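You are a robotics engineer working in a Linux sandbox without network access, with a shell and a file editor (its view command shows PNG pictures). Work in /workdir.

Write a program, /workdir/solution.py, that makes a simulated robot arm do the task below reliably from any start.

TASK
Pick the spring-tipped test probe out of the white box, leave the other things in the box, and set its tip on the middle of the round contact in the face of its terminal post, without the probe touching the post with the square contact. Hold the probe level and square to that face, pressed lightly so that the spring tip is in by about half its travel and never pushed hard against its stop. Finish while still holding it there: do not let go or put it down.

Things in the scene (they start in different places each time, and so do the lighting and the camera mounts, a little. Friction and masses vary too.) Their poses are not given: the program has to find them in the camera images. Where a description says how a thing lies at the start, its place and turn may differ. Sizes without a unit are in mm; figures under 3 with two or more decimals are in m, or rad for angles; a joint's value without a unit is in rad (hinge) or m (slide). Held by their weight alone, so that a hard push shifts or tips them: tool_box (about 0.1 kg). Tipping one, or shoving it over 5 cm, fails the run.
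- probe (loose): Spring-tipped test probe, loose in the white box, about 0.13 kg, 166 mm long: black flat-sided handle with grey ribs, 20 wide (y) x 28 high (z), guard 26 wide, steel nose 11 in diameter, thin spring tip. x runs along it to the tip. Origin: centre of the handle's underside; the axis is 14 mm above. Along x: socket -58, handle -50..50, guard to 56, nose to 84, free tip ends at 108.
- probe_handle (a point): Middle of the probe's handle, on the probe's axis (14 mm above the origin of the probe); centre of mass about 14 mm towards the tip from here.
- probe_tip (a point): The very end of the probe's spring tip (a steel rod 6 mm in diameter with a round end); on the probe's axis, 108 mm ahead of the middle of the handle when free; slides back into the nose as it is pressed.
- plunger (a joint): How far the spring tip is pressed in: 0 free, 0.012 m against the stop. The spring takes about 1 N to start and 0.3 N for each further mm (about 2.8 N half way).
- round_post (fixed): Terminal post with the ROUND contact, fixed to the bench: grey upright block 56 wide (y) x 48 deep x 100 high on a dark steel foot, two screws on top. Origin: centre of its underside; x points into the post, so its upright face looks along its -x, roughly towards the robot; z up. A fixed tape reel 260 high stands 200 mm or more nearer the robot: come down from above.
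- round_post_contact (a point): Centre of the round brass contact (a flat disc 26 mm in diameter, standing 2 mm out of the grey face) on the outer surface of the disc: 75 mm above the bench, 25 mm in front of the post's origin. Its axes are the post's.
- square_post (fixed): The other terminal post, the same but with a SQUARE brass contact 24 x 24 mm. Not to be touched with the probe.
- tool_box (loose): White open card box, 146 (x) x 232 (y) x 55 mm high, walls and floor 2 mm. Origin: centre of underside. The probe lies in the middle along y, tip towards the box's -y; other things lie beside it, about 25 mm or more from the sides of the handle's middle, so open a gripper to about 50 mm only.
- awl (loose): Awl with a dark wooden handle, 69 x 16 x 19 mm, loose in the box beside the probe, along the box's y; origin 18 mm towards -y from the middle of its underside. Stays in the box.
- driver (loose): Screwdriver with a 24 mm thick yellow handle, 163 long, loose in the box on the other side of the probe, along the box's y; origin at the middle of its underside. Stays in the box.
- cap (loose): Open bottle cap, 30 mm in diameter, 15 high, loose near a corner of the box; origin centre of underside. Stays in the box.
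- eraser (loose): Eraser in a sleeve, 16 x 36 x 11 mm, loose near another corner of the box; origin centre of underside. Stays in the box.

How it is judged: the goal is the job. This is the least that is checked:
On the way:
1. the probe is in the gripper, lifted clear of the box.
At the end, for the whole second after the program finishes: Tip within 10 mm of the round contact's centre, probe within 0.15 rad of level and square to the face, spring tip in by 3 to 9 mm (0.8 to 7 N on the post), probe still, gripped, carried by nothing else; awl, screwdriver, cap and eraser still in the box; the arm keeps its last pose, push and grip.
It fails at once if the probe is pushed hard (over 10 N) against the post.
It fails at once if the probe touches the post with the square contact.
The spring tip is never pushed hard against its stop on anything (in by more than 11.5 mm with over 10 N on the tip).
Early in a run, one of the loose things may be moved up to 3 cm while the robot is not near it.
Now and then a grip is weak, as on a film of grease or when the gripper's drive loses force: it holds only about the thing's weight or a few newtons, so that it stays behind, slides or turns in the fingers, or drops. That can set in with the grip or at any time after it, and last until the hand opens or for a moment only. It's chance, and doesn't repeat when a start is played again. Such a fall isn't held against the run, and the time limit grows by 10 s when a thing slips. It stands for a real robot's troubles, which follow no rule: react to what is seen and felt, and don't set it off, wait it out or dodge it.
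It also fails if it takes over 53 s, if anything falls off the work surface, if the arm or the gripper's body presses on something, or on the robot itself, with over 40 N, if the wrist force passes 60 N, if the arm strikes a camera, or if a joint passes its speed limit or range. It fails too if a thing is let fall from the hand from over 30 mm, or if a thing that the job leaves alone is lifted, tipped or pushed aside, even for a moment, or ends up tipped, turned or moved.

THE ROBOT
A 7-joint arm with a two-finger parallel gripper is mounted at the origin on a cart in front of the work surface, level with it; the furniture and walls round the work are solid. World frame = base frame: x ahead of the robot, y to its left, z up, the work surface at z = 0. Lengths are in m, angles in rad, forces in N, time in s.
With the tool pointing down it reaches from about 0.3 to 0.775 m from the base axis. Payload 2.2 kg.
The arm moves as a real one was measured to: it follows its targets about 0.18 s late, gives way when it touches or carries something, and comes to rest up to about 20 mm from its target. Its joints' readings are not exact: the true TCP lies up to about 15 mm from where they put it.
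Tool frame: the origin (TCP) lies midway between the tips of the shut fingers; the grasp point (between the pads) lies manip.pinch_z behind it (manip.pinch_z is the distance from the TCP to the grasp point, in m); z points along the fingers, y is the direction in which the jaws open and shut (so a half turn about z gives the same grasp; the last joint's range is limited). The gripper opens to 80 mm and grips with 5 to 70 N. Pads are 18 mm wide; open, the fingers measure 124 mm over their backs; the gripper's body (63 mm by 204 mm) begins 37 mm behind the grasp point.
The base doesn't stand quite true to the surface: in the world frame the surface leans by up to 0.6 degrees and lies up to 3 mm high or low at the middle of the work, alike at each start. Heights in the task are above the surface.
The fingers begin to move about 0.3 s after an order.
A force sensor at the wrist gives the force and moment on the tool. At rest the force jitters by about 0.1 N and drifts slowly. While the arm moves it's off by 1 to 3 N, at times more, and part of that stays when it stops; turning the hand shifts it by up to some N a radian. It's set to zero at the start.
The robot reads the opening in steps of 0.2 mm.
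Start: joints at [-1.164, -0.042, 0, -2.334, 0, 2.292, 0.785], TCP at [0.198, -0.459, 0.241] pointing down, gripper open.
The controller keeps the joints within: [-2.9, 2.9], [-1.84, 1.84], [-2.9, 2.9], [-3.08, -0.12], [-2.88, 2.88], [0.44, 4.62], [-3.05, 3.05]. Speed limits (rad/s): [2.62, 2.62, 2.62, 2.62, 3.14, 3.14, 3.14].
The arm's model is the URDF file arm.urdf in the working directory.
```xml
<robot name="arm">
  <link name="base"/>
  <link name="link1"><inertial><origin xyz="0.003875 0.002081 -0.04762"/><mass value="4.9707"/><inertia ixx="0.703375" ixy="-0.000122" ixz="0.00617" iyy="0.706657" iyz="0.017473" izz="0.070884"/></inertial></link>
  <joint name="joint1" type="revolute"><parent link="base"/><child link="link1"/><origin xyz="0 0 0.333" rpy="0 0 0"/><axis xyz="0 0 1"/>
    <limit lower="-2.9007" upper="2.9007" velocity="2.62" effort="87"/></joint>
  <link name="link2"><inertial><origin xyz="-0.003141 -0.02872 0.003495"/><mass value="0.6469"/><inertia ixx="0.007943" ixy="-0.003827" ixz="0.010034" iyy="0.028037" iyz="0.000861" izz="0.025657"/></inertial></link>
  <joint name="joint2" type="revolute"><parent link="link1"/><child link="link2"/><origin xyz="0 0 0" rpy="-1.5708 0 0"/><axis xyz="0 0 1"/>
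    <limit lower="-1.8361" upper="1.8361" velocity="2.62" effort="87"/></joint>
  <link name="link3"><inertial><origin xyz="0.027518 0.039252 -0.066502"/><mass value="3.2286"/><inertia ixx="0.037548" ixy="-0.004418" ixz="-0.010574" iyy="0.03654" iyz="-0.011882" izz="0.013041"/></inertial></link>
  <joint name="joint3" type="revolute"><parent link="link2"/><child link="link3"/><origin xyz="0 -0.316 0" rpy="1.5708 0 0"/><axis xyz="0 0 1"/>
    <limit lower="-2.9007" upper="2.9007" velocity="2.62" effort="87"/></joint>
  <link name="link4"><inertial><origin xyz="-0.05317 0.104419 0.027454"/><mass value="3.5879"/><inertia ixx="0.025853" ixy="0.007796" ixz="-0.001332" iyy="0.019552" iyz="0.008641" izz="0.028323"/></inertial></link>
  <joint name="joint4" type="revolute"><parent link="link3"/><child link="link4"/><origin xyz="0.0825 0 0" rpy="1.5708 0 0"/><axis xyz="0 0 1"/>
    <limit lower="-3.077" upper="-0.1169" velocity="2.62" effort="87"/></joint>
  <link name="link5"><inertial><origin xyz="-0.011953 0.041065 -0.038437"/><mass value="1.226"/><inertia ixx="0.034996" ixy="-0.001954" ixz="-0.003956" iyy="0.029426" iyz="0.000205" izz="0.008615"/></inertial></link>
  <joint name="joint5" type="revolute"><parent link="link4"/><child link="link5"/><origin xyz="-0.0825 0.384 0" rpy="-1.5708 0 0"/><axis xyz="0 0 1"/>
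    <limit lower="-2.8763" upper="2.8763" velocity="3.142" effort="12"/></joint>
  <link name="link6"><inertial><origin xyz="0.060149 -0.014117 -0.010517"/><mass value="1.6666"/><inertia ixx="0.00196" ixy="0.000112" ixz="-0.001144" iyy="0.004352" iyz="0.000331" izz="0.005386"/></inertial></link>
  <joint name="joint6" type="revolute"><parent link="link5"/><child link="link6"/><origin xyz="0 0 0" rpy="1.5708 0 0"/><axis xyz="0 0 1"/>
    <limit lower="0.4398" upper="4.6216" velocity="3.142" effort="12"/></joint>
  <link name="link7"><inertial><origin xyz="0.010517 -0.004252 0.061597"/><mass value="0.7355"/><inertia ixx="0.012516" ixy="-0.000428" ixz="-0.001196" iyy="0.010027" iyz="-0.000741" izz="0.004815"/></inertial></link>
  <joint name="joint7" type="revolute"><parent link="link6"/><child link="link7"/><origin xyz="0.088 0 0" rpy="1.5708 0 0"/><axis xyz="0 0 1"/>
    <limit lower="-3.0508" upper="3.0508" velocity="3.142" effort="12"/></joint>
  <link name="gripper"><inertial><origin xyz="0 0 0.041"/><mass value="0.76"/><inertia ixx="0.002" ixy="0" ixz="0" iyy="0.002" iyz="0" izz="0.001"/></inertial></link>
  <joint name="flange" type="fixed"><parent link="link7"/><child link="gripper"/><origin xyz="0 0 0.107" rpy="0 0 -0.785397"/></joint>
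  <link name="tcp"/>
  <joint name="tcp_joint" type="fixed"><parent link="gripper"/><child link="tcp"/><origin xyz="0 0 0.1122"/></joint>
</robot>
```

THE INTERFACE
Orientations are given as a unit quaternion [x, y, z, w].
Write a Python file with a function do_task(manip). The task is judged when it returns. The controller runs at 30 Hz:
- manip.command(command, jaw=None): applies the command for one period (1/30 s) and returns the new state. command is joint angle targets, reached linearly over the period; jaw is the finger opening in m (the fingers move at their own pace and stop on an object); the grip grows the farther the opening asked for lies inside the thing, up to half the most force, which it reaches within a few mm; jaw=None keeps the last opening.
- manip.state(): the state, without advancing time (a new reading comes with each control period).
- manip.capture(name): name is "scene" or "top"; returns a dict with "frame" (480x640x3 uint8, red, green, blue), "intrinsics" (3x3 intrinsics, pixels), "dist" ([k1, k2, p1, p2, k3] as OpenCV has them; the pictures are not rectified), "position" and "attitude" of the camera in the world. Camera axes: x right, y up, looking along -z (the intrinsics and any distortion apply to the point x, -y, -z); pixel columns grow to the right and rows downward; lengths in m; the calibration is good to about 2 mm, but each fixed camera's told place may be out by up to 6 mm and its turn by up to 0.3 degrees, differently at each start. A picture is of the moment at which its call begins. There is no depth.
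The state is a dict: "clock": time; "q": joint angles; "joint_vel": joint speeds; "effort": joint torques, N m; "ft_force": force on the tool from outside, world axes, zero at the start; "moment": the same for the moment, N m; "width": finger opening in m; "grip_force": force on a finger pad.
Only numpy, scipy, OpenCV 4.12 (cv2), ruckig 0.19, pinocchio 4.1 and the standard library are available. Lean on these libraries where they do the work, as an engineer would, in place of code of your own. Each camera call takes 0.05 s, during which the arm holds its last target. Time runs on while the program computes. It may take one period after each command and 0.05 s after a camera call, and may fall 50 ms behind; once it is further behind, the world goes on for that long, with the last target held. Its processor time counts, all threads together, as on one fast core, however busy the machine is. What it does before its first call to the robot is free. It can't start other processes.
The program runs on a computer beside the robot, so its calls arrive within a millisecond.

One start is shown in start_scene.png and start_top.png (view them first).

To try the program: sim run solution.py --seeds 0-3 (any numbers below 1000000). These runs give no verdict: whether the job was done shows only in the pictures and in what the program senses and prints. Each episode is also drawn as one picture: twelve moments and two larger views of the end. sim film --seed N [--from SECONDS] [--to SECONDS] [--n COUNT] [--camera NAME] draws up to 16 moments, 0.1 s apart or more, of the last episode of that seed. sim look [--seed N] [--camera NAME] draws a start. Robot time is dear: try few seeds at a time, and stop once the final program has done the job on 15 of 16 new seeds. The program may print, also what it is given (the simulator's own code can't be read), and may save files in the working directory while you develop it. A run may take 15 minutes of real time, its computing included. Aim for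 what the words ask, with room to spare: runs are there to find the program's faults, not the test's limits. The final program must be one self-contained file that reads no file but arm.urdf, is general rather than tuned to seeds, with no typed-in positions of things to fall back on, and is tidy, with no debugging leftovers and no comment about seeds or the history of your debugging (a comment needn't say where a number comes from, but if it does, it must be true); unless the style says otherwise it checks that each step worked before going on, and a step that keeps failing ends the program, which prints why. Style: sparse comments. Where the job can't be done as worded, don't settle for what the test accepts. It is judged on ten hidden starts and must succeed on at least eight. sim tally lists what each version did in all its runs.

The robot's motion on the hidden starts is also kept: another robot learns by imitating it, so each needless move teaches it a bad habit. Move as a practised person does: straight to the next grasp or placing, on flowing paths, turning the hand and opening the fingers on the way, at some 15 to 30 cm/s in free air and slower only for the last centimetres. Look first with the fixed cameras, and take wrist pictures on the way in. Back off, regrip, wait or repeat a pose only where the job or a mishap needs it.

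View /workdir/start_scene.png

View /workdir/start_top.png

```bash
cd /workdir; ls -la; sim --help; sim run --help; sim look --help; sim film --help; nproc; python3 -c "import matplotlib; print(matplotlib.__version__)"
```

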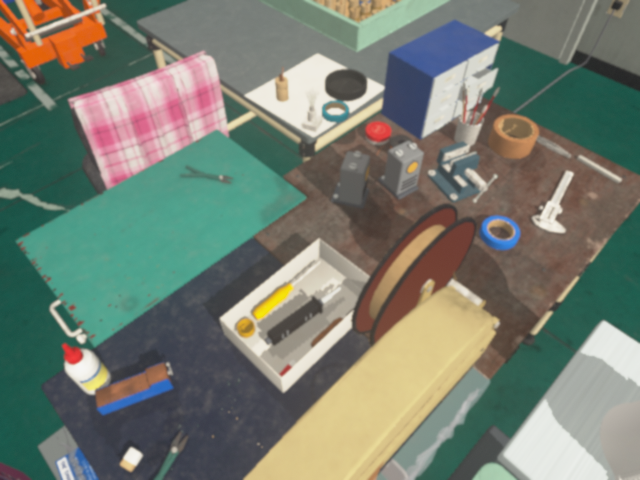

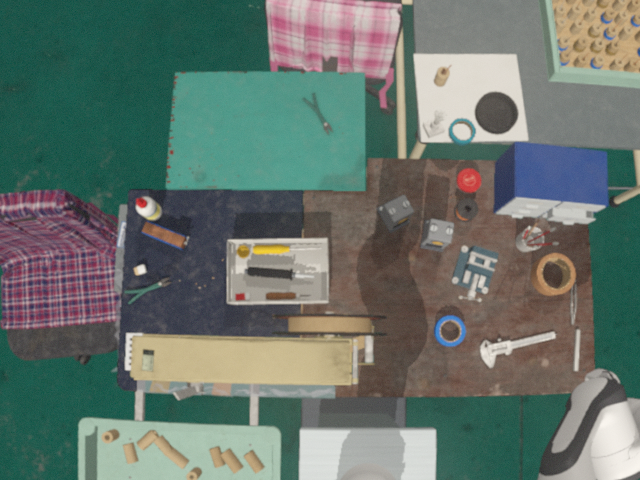

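```text
total 888
drwxr-xr-x  3 agent agent   4096 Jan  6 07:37 .
drwxr-xr-x 23 root  root    4096 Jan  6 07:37 ..
-rw-r--r--  1 agent agent   3568 Jan  1  1970 arm.urdf
drwxr-xr-x  2 agent agent   4096 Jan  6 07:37 pics
-rw-r--r--  1 agent agent 390547 Jan  1  1970 start_scene.png
-rw-r--r--  1 agent agent 497244 Jan  1  1970 start_top.png
usage: sim [-h] {run,look,film,tally} ...

positional arguments:
  {run,look,film,tally}

options:
  -h, --help            show this help message and exit
usage: sim run [-h] [--seeds SEEDS] [--film] program

positional arguments:
  program

options:
  -h, --help     show this help message and exit
  --seeds SEEDS
  --film
usage: sim look [-h] [--seed SEED] [--camera CAMERA]

options:
  -h, --help       show this help message and exit
  --seed SEED
  --camera CAMERA
usage: sim film [-h] [--seed SEED] [--from START] [--to STOP] [--n N]
                [--camera CAMERA]

options:
  -h, --help       show this help message and exit
  --seed SEED
  --from START
  --to STOP
  --n N
  --camera CAMERA
4
Traceback (most recent call last):
  File "<string>", line 1, in <module>
    import matplotlib; print(matplotlib.__version__)
    ^^^^^^^^^^^^^^^^^
ModuleNotFoundError: No module named 'matplotlib'
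```

```bash
cd /workdir; mkdir -p data dev; cat > dev/grab.py <<'E'
import pickle, time, os, numpy as np
def do_task(manip):
    print([a for a in dir(manip) if not a.startswith('_')], manip.pinch_z)
    s=manip.state(); print(s)
    c={n:manip.capture(n) for n in ('scene','top')}
    c2={n:manip.capture(n) for n in ('scene','top')}
    for n in c: print(n,{k:v for k,v in c[n].items() if k!='frame'})
    k=len(os.listdir('data'))
    pickle.dump((c,c2,s),open('data/g%d_%d.pkl'%(k,int(time.time()*1000)%100000),'wb'))
E
sim run dev/grab.py --seeds 0-1; ls -la data pics; sim look --seed 2; ls pics
```

```text
seed 0: ran (1.5 s)
  peaks (forces smoothed over 0.04 s; joint_speed as a share of its limit): {'wrist_N': 0.05, 'joint_speed': 0.0}
  printed:
    ['Unreachable', 'capture', 'command', 'pinch_z', 'state'] 0.0088
    {'clock': 0.0, 'q': array([-1.16410352e+00, -4.25292840e-02,  1.06739092e-04, -2.33898290e+00,
           -1.22531312e-07,  2.29247694e+00,  7.85406658e-01]), 'joint_vel': array([-0.00323374, -0.0018034 , -0.00258031, -0.0003146 ,  0.00150734,
            0.00454415,  0.00076926]), 'effort': array([ -0.08947752, -26.97707972,  -0.13062358,  21.24652917,
             0.46539201,   2.42044593,  -0.04281355]), 'ft_force': array([0., 0., 0.]), 'moment': array([-0.00252094, -0.00163064, -0.00379189]), 'grip_force': 0.0, 'width': 0.0804}
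    scene {'intrinsics': array([[482.470904  ,   0.        , 312.03804168],
           [  0.        , 482.470904  , 241.97959448],
           [  0.        ,   0.        ,   1.        ]]), 'dist': array([0.00201787, 0.        , 0.        , 0.        , 0.        ]), 'position': array([0.1822136 , 0.48349223, 0.72331729]), 'attitude': array([-0.12819294,  0.30738509,  0.88142357, -0.33492308])}
    top {'intrinsics': array([[581.67700756,   0.        , 323.83117175],
           [  0.        , 581.67700756, 237.37048938],
           [  0.        ,   0.        ,   1.        ]]), 'dist': array([-0.1944467,  0.       ,  0.       ,  0.       ,  0.       ]), 'position': array([0.36039592, 0.13309249, 1.36955063]), 'attitude': array([ 0.05791279, -0.05887858, -0.70372576,  0.70565535])}
seed 1: ran (1.5 s)
  peaks (forces smoothed over 0.04 s; joint_speed as a share of its limit): {'wrist_N': 0.05, 'joint_speed': 0.0}
  printed:
    ['Unreachable', 'capture', 'command', 'pinch_z', 'state'] 0.0088
    {'clock': 0.0, 'q': array([-1.16409925e+00, -4.25253656e-02,  1.00776361e-04, -2.33898716e+00,
            1.08527856e-06,  2.29248825e+00,  7.85398207e-01]), 'joint_vel': array([-0.0027699 , -0.0006254 ,  0.00347143,  0.00242948,  0.00190551,
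            0.00213644,  0.00167801]), 'effort': array([ -0.08895758, -26.97321081,  -0.12876365,  21.25113467,
             0.46883839,   2.42193187,  -0.04287413]), 'ft_force': array([0., 0., 0.]), 'moment': array([ 0.00374187, -0.00856124,  0.00253293]), 'grip_force': 0.0, 'width': 0.0804}
    scene {'intrinsics': array([[482.470904  ,   0.        , 312.03804168],
           [  0.        , 482.470904  , 241.97959448],
           [  0.        ,   0.        ,   1.        ]]), 'dist': array([0.00201787, 0.        , 0.        , 0.        , 0.        ]), 'position': array([0.19837592, 0.50187542, 0.72605021]), 'attitude': array([-0.13374836,  0.30704219,  0.86812938, -0.36631658])}
    top {'intrinsics': array([[581.67700756,   0.        , 323.83117175],
           [  0.        , 581.67700756, 237.37048938],
           [  0.        ,   0.        ,   1.        ]]), 'dist': array([-0.1944467,  0.       ,  0.       ,  0.       ,  0.       ]), 'position': array([0.36018674, 0.12240463, 1.36505965]), 'attitude': array([-0.04808969,  0.05141015,  0.71199294, -0.698649  ])}
2 run
data:
total 7216
drwxr-xr-x 2 agent agent    4096 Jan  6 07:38 .
drwxr-xr-x 5 agent agent    4096 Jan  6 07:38 ..
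-rw-r--r-- 1 agent agent 3688501 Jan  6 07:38 g0_91130.pkl
-rw-r--r-- 1 agent agent 3688501 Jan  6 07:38 g1_91171.pkl

pics:
total 8
drwxr-xr-x 2 agent agent 4096 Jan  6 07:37 .
drwxr-xr-x 5 agent agent 4096 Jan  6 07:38 ..
picture: /workdir/pics/look_1.png
look_1.png
```

```bash
cd /workdir; sed -i '/print(/d; s/^    s=manip.state().*//' dev/grab.py; cat > dev/grab.py <<'E'
import pickle, os
def do_task(manip):
    s=manip.state()
    c={n:manip.capture(n) for n in ('scene','top')}
    c2={n:manip.capture(n) for n in ('scene','top')}
    k=len(os.listdir('data'))
    pickle.dump((c,c2,s),open('data/g%d.pkl'%k,'wb'))
E
mv data/g0_*.pkl data/g0.pkl; mv data/g1_*.pkl data/g1.pkl
for s in 2 3 4 5 6 7 8 9 10 11; do sim run dev/grab.py --seeds $s >/dev/null; done; ls data
cat > dev/m.py <<'E'
import pickle,cv2,numpy as np
for n in ('scene','top'):
    ims=[pickle.load(open('data/g%d.pkl'%i,'rb'))[0][n]['frame'][:,:,::-1] for i in range(12)]
    if n=='scene': ims=[i[80:440,160:540] for i in ims]
    else: ims=[i[130:400,160:540] for i in ims]
    cv2.imwrite('pics/m_%s.png'%n,cv2.resize(np.vstack([np.hstack(ims[r*4:r*4+4]) for r in range(3)]),None,fx=1.25,fy=1.25,interpolation=cv2.INTER_CUBIC))
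for i in range(12):
    c,c2,s=pickle.load(open('data/g%d.pkl'%i,'rb'))
    print(i,c['scene']['position'].round(3),c['top']['position'].round(3),[(c[n]['frame'].astype(float)-c2[n]['frame']).std().round(2) for n in c])
E
python3 dev/m.py
```

View /workdir/pics/m_scene.png

View /workdir/pics/m_top.png

```text
g0.pkl
g1.pkl
g10.pkl
g11.pkl
g2.pkl
g3.pkl
g4.pkl
g5.pkl
g6.pkl
g7.pkl
g8.pkl
g9.pkl
0 [0.198 0.502 0.726] [0.36  0.122 1.365] [np.float64(0.89), np.float64(3.56)]
1 [0.182 0.483 0.723] [0.36  0.133 1.37 ] [np.float64(0.85), np.float64(3.51)]
2 [0.178 0.483 0.732] [0.346 0.115 1.394] [np.float64(0.9), np.float64(3.7)]
3 [0.187 0.495 0.736] [0.362 0.114 1.389] [np.float64(0.87), np.float64(3.55)]
4 [0.194 0.506 0.748] [0.362 0.121 1.362] [np.float64(0.93), np.float64(3.78)]
5 [0.189 0.511 0.725] [0.337 0.121 1.392] [np.float64(0.9), np.float64(3.8)]
6 [0.2   0.511 0.749] [0.344 0.102 1.393] [np.float64(0.94), np.float64(3.77)]
7 [0.168 0.49  0.72 ] [0.362 0.131 1.362] [np.float64(0.83), np.float64(3.79)]
8 [0.167 0.503 0.743] [0.336 0.127 1.383] [np.float64(0.86), np.float64(3.81)]
9 [0.179 0.516 0.724] [0.334 0.116 1.389] [np.float64(0.97), np.float64(3.9)]
10 [0.169 0.505 0.722] [0.349 0.117 1.395] [np.float64(0.82), np.float64(3.44)]
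11 [0.169 0.507 0.744] [0.338 0.119 1.363] [np.float64(0.88), np.float64(3.64)]
```

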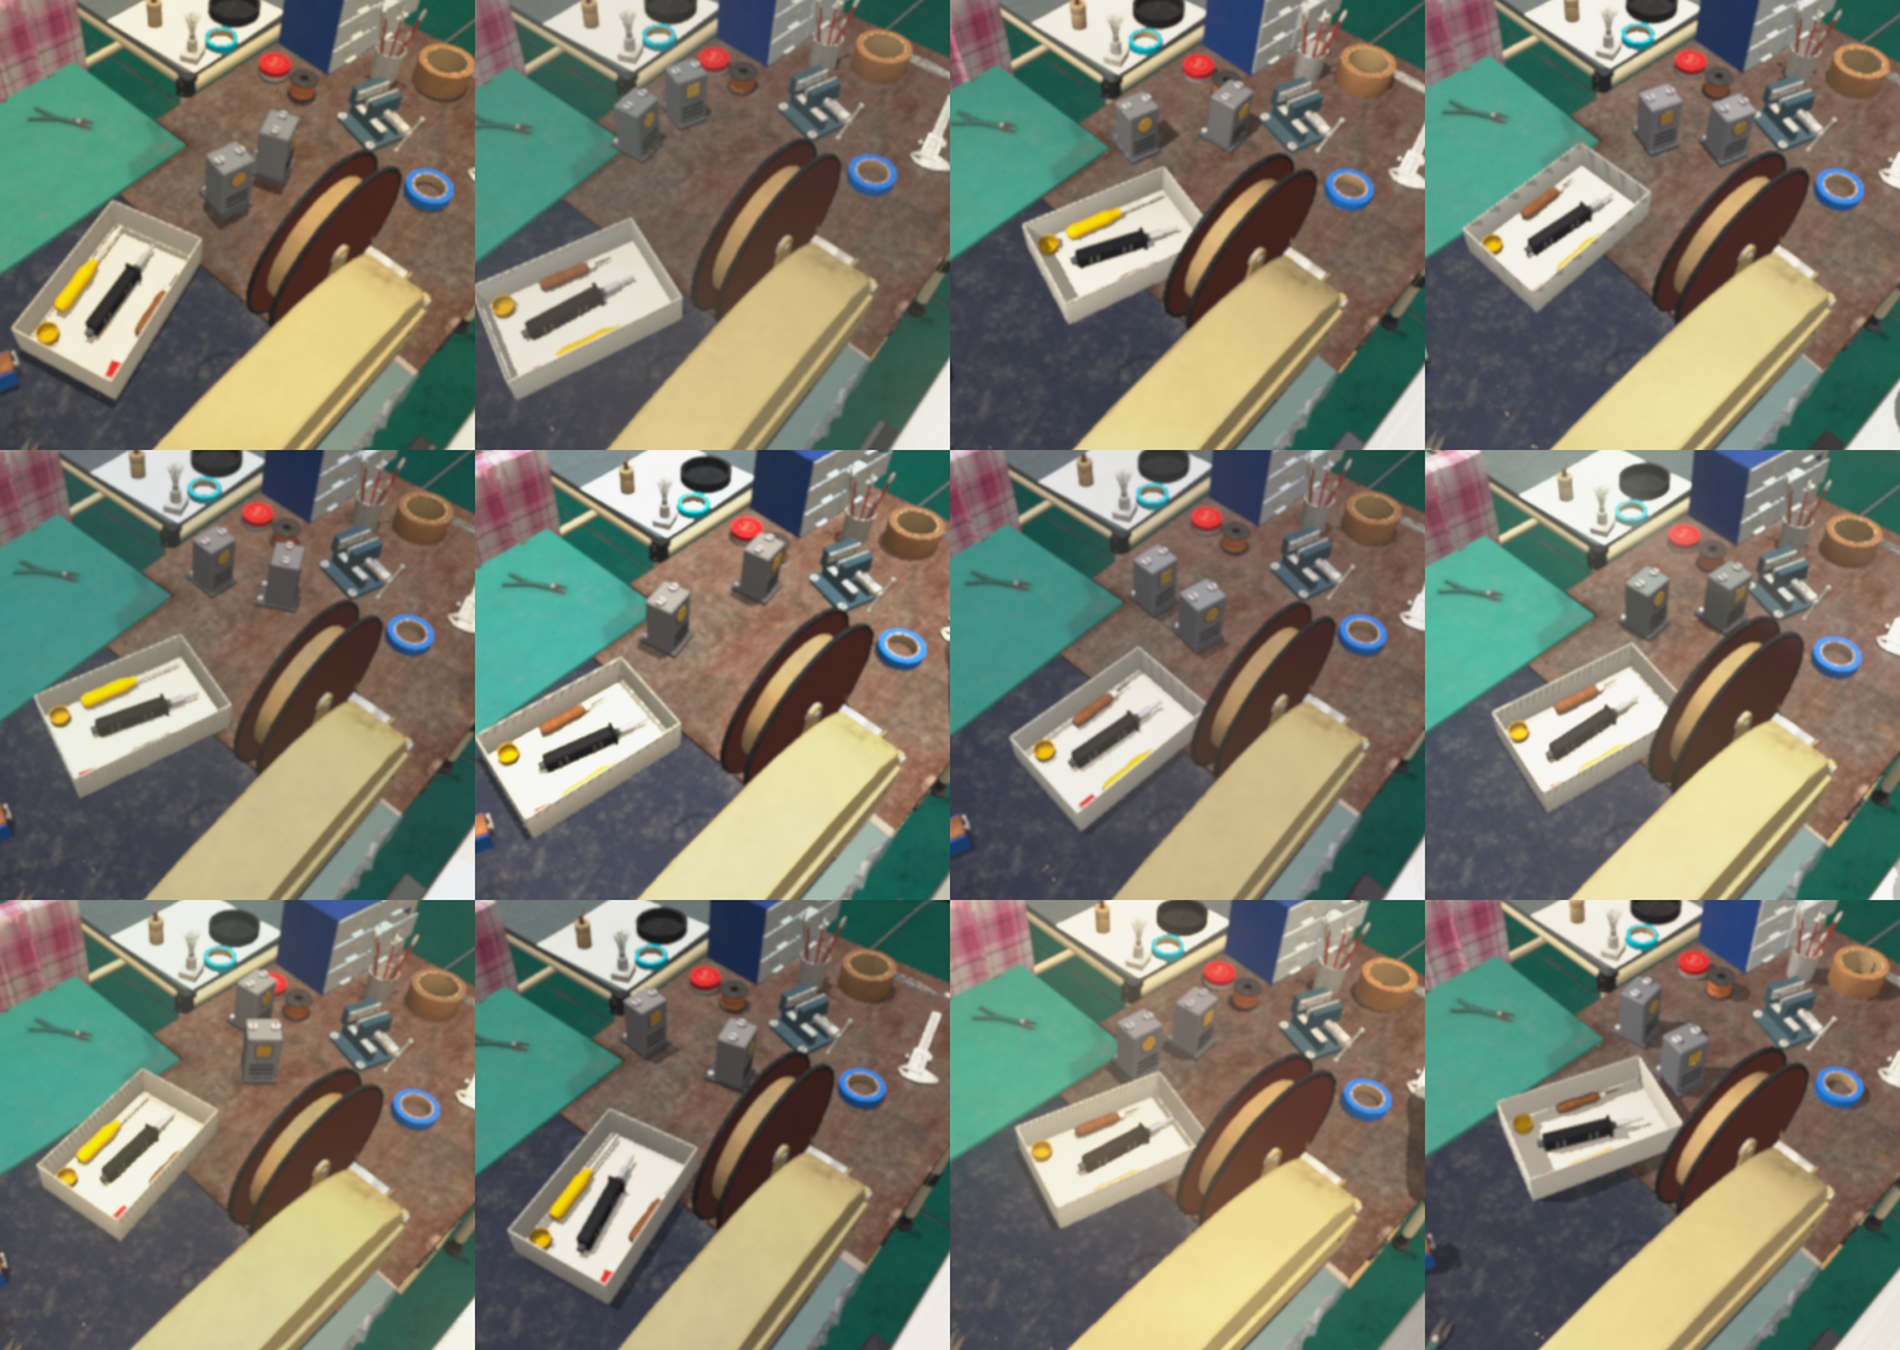

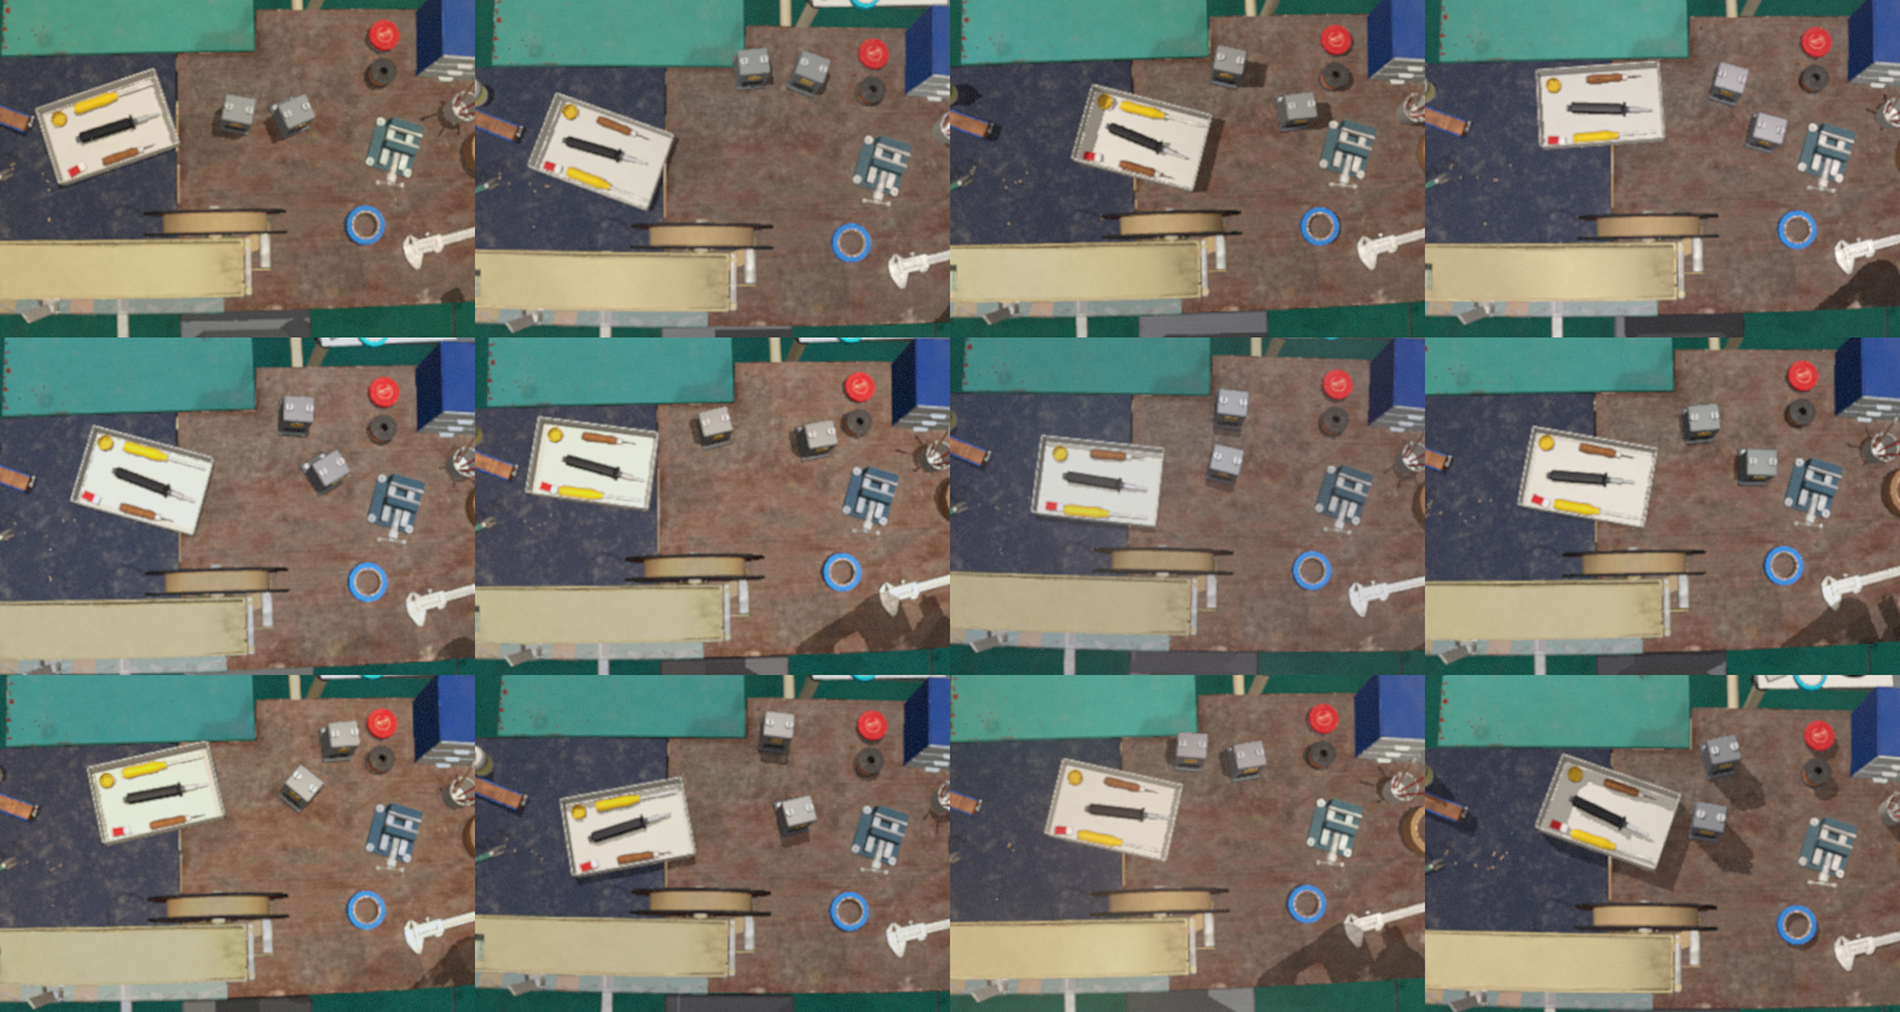

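```bash
cd /workdir; cat > dev/m.py <<'E'
import pickle,cv2,numpy as np
for n in ('scene','top'):
    ims=[pickle.load(open('data/g%d.pkl'%i,'rb'))[0][n]['frame'][:,:,::-1] for i in range(12)]
    if n=='scene': ims=[i[115:265,260:430] for i in ims]
    else: ims=[i[140:275,320:480] for i in ims]
    cv2.imwrite('pics/m_%s.png'%n,cv2.resize(np.vstack([np.hstack(ims[r*4:r*4+4]) for r in range(3)]),None,fx=2.9,fy=2.9,interpolation=cv2.INTER_CUBIC))
E
python3 dev/m.py
```

View /workdir/pics/m_scene.png

View /workdir/pics/m_top.png

View /workdir/pics/look_1.png

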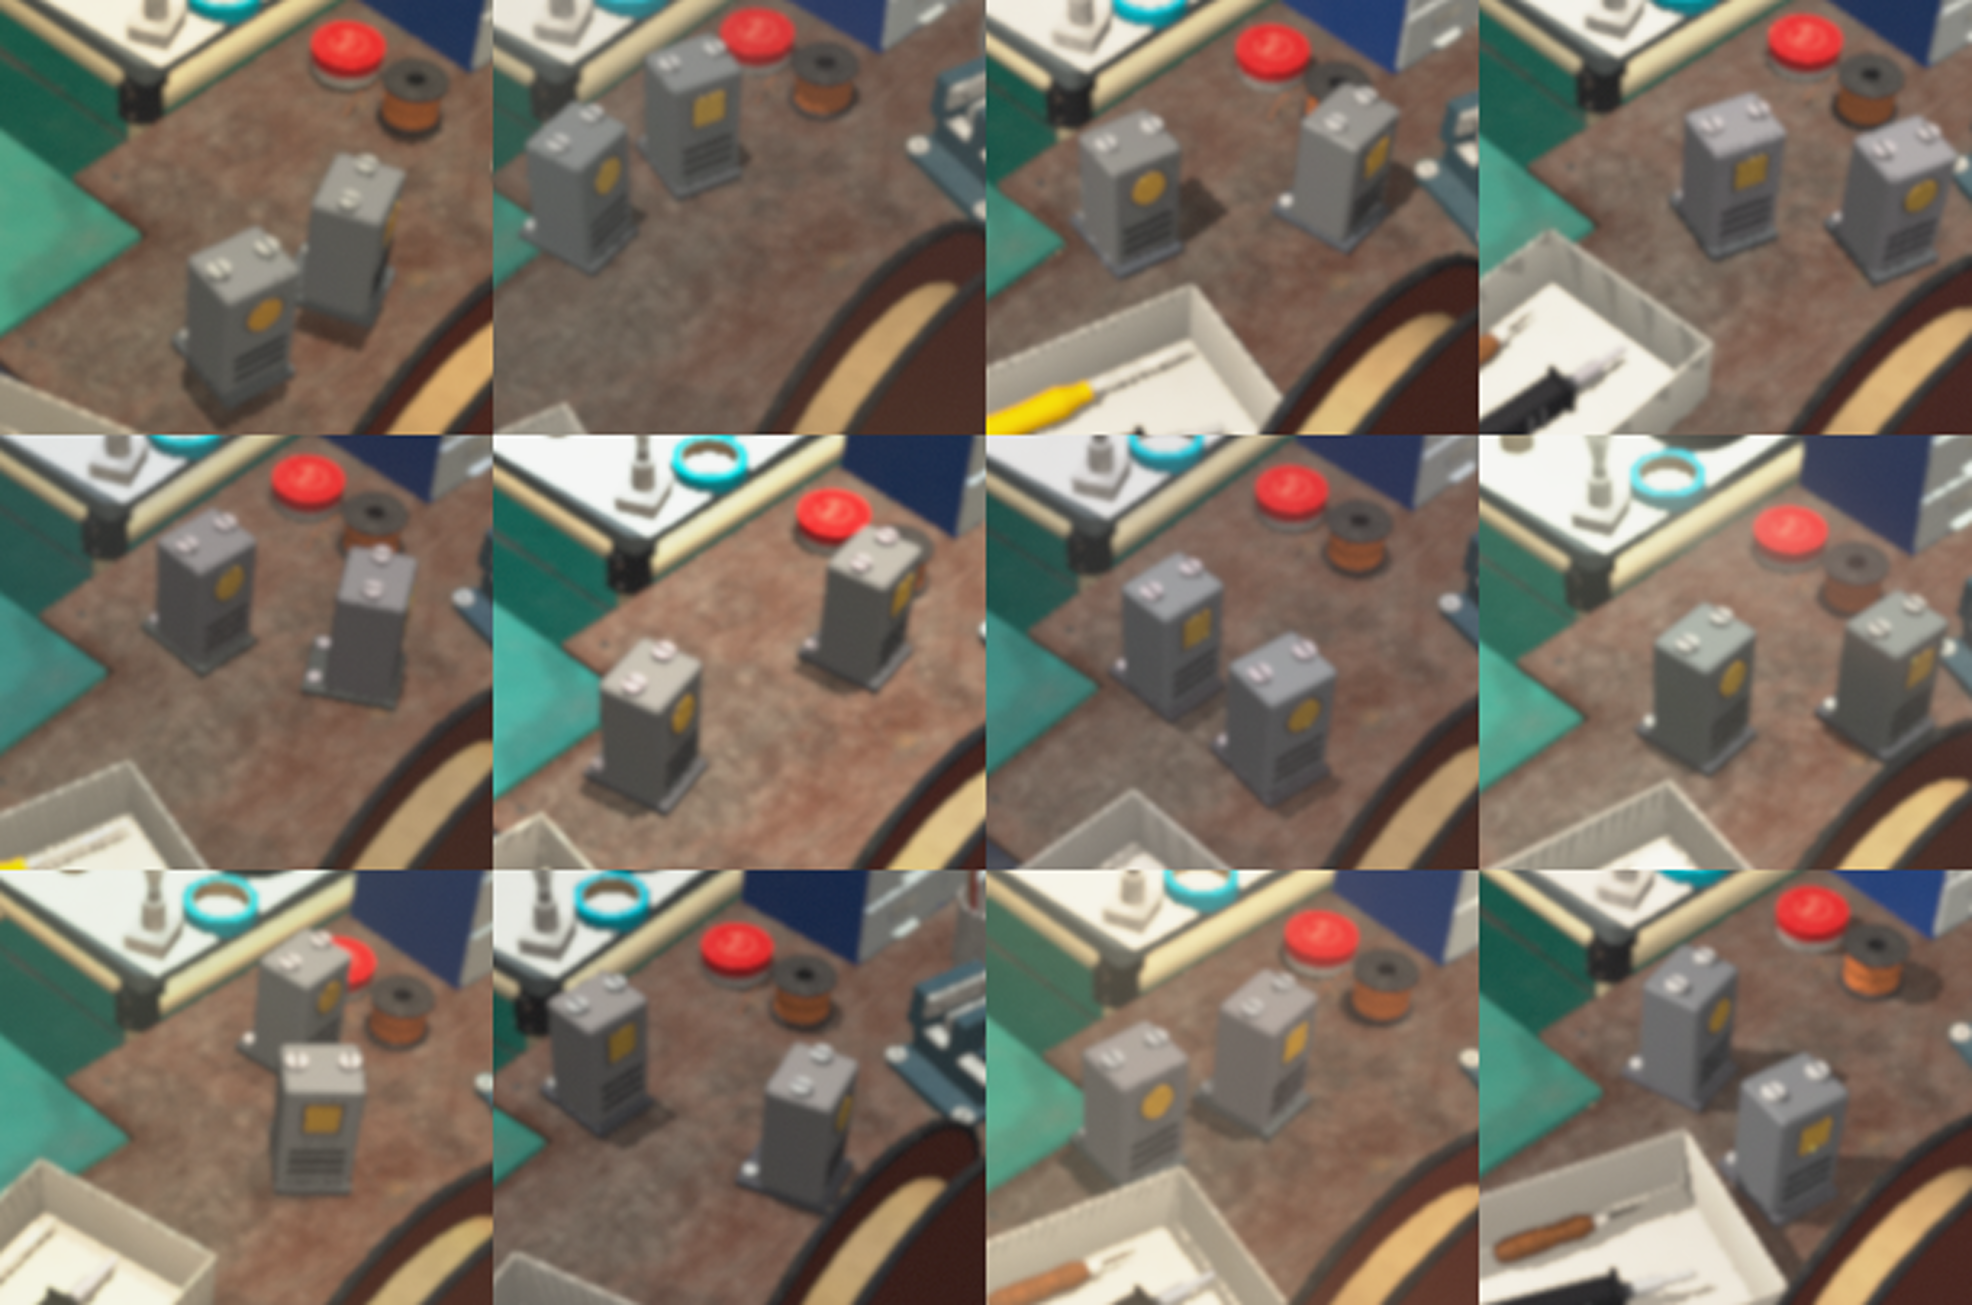

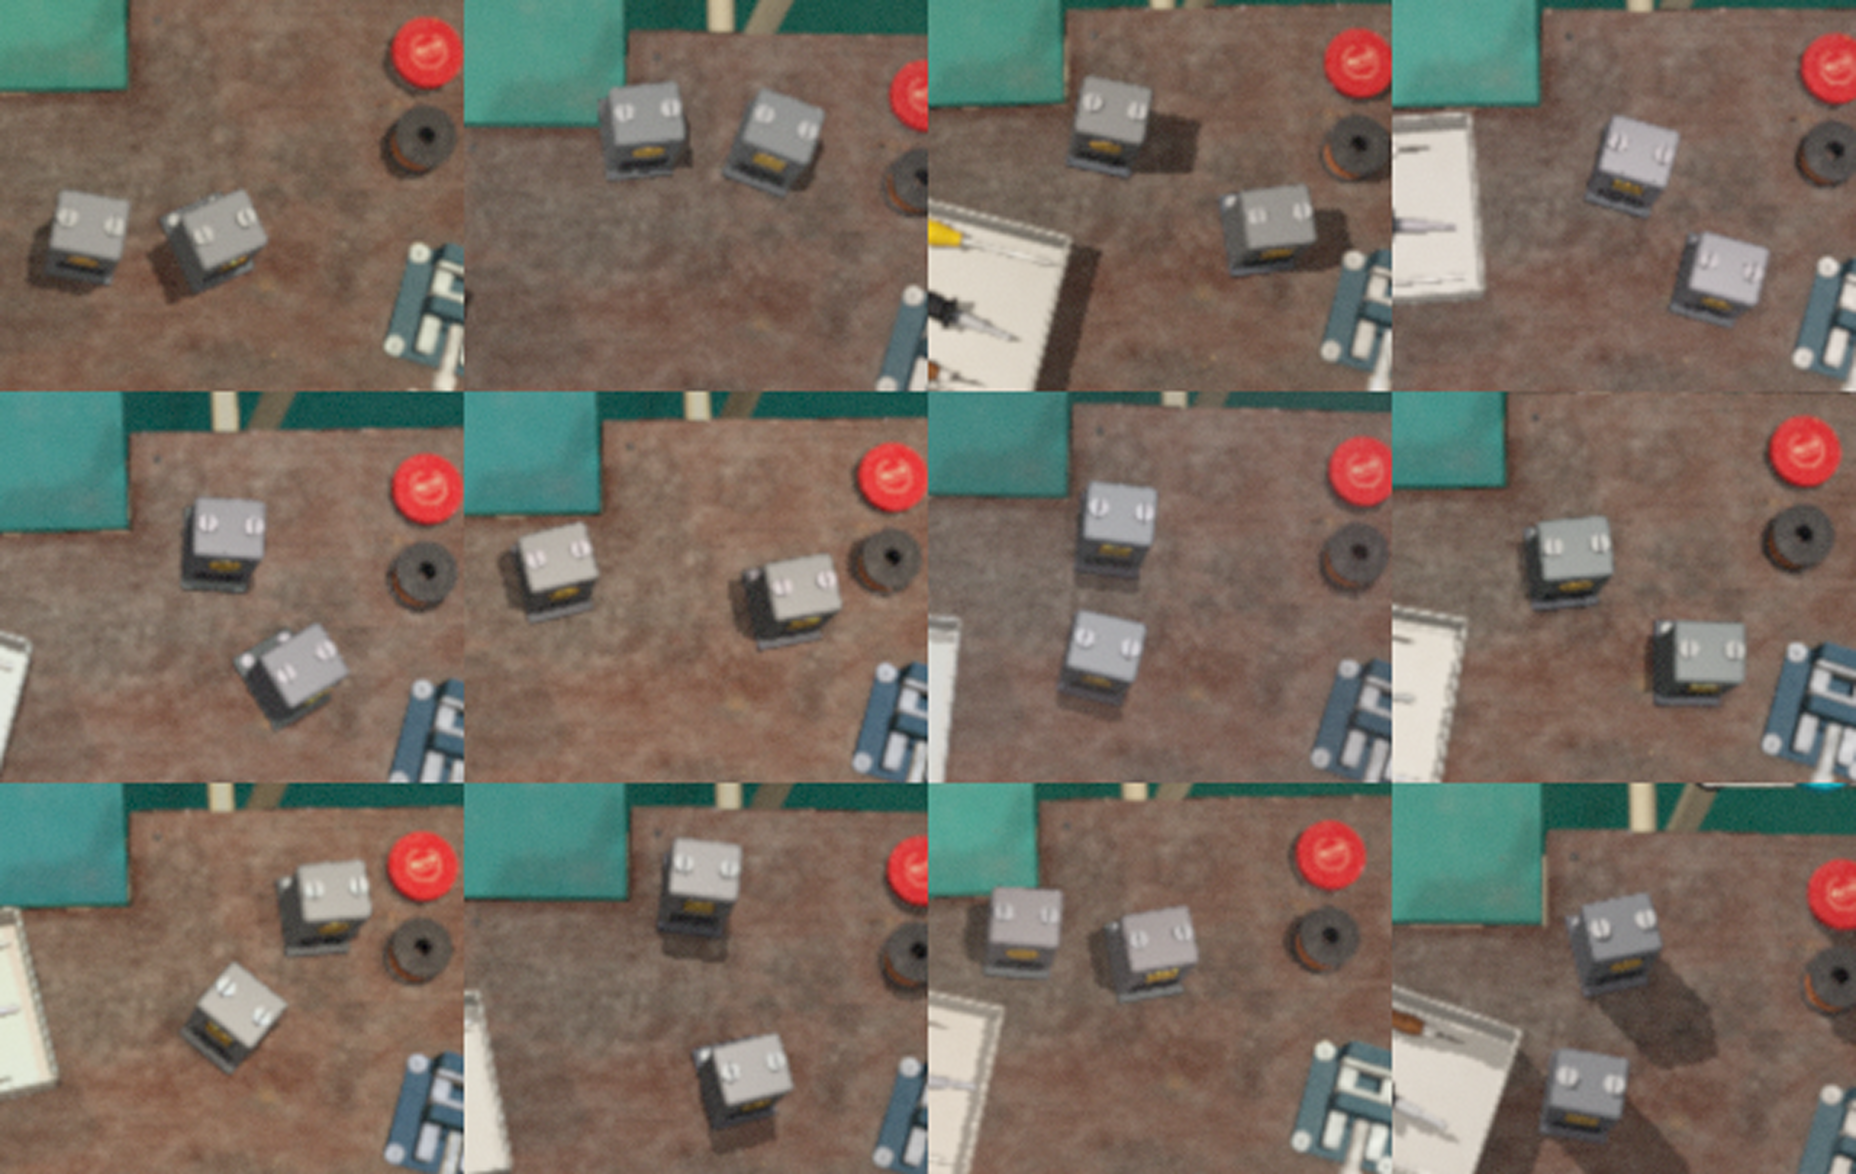

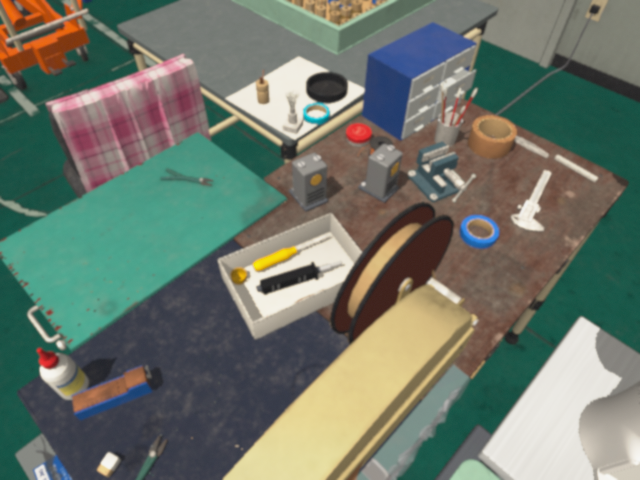

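```bash
cd /workdir; cat > dev/lib.py <<'E'
import pickle,cv2,numpy as np
from scipy.spatial.transform import Rotation as Rot
def load(i): return pickle.load(open('data/g%d.pkl'%i,'rb'))
class Cam:
    def __init__(s,c):
        s.K=c['intrinsics'];s.D=c['dist'];s.p=c['position'].copy();s.R=Rot.from_quat(c['attitude']).as_matrix()@np.diag([1,-1,-1]);s.im=c['frame']
    def proj(s,P):
        P=np.asarray(P,float);X=(P-s.p)@s.R;x=X[...,:2]/X[...,2:];r=(x*x).sum(-1,keepdims=True)
        return x*(1+s.D[0]*r)*s.K[0,0]+s.K[:2,2]
    def ray(s,uv):
        x=cv2.undistortPoints(np.array(uv,float).reshape(-1,1,2),s.K,s.D).reshape(-1,2)
        return np.c_[x,np.ones(len(x))]@s.R.T
    def at(s,uv,z):
        r=s.ray(uv);return s.p+r*((z-s.p[2])/r[:,2:])
    def ortho(s,x0,x1,y0,y1,z,res=.001):
        X,Y=np.meshgrid(np.arange(x1,x0,-res),np.arange(y1,y0,-res),indexing='ij')
        uv=s.proj(np.stack([X,Y,X*0+z],-1)).astype(np.float32)
        return cv2.remap(s.im,uv[...,0],uv[...,1],cv2.INTER_CUBIC)
E
cat > dev/m.py <<'E'
from lib import *
c=load(2)[0];cs=[Cam(c[n]) for n in('scene','top')]
rows=[]
for z in (0.0,0.2,0.26):
    r=[]
    for k in cs:
        o=k.ortho(.15,.8,-.45,.55,z,.00125).copy()
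        for x in np.arange(.2,.8,.1): cv2.line(o,(0,int((.8-x)/.00125)),(2000,int((.8-x)/.00125)),(0,255,255),1);cv2.putText(o,'%.1f'%x,(0,int((.8-x)/.00125)),0,.5,(255,255,255))
        for y in np.arange(-.4,.55,.1): cv2.line(o,(int((.55-y)/.00125),0),(int((.55-y)/.00125),2000),(0,255,255),1);cv2.putText(o,'%.1f'%y,(int((.55-y)/.00125),15),0,.5,(255,255,255))
        r.append(o)
    rows.append(np.hstack(r))
cv2.imwrite('pics/o.png',np.vstack(rows)[:,:,::-1])
ims=[]
for i in (0,2,3,5,7,10):
  c=load(i)[0]
  for n in ('scene','top'):
    k=Cam(c[n]); g=k.im.astype(int).sum(2); m=(k.im.min(2)>170).astype(np.uint8); m[:170]=0;m[400:]=0;m[:,400:]=0;m[:,150:][:,:0]=0
    N,L,S,C=cv2.connectedComponentsWithStats(m); j=1+np.argmax(S[1:,4]); u,v=C[j].astype(int)
    ims.append(cv2.resize(k.im[v-45:v+45,u-60:u+60],None,fx=4,fy=4,interpolation=cv2.INTER_CUBIC))
cv2.imwrite('pics/p.png',np.vstack([np.hstack(ims[r*4:r*4+4]) for r in range(3)])[:,:,::-1])
E
PYTHONPATH=dev python3 dev/m.py
```

View /workdir/pics/o.png

View /workdir/pics/p.png

```text
Traceback (most recent call last):
  File "/workdir/dev/m.py", line 1, in <module>
    from lib import *
  File "/workdir/dev/lib.py", line 1, in <module>
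    import pickle,cv2,numpy as np
ModuleNotFoundError: No module named 'cv2'
```

```text
The path /workdir/pics/o.png does not exist. Please provide a valid path.
```

```text
The path /workdir/pics/p.png does not exist. Please provide a valid path.
```

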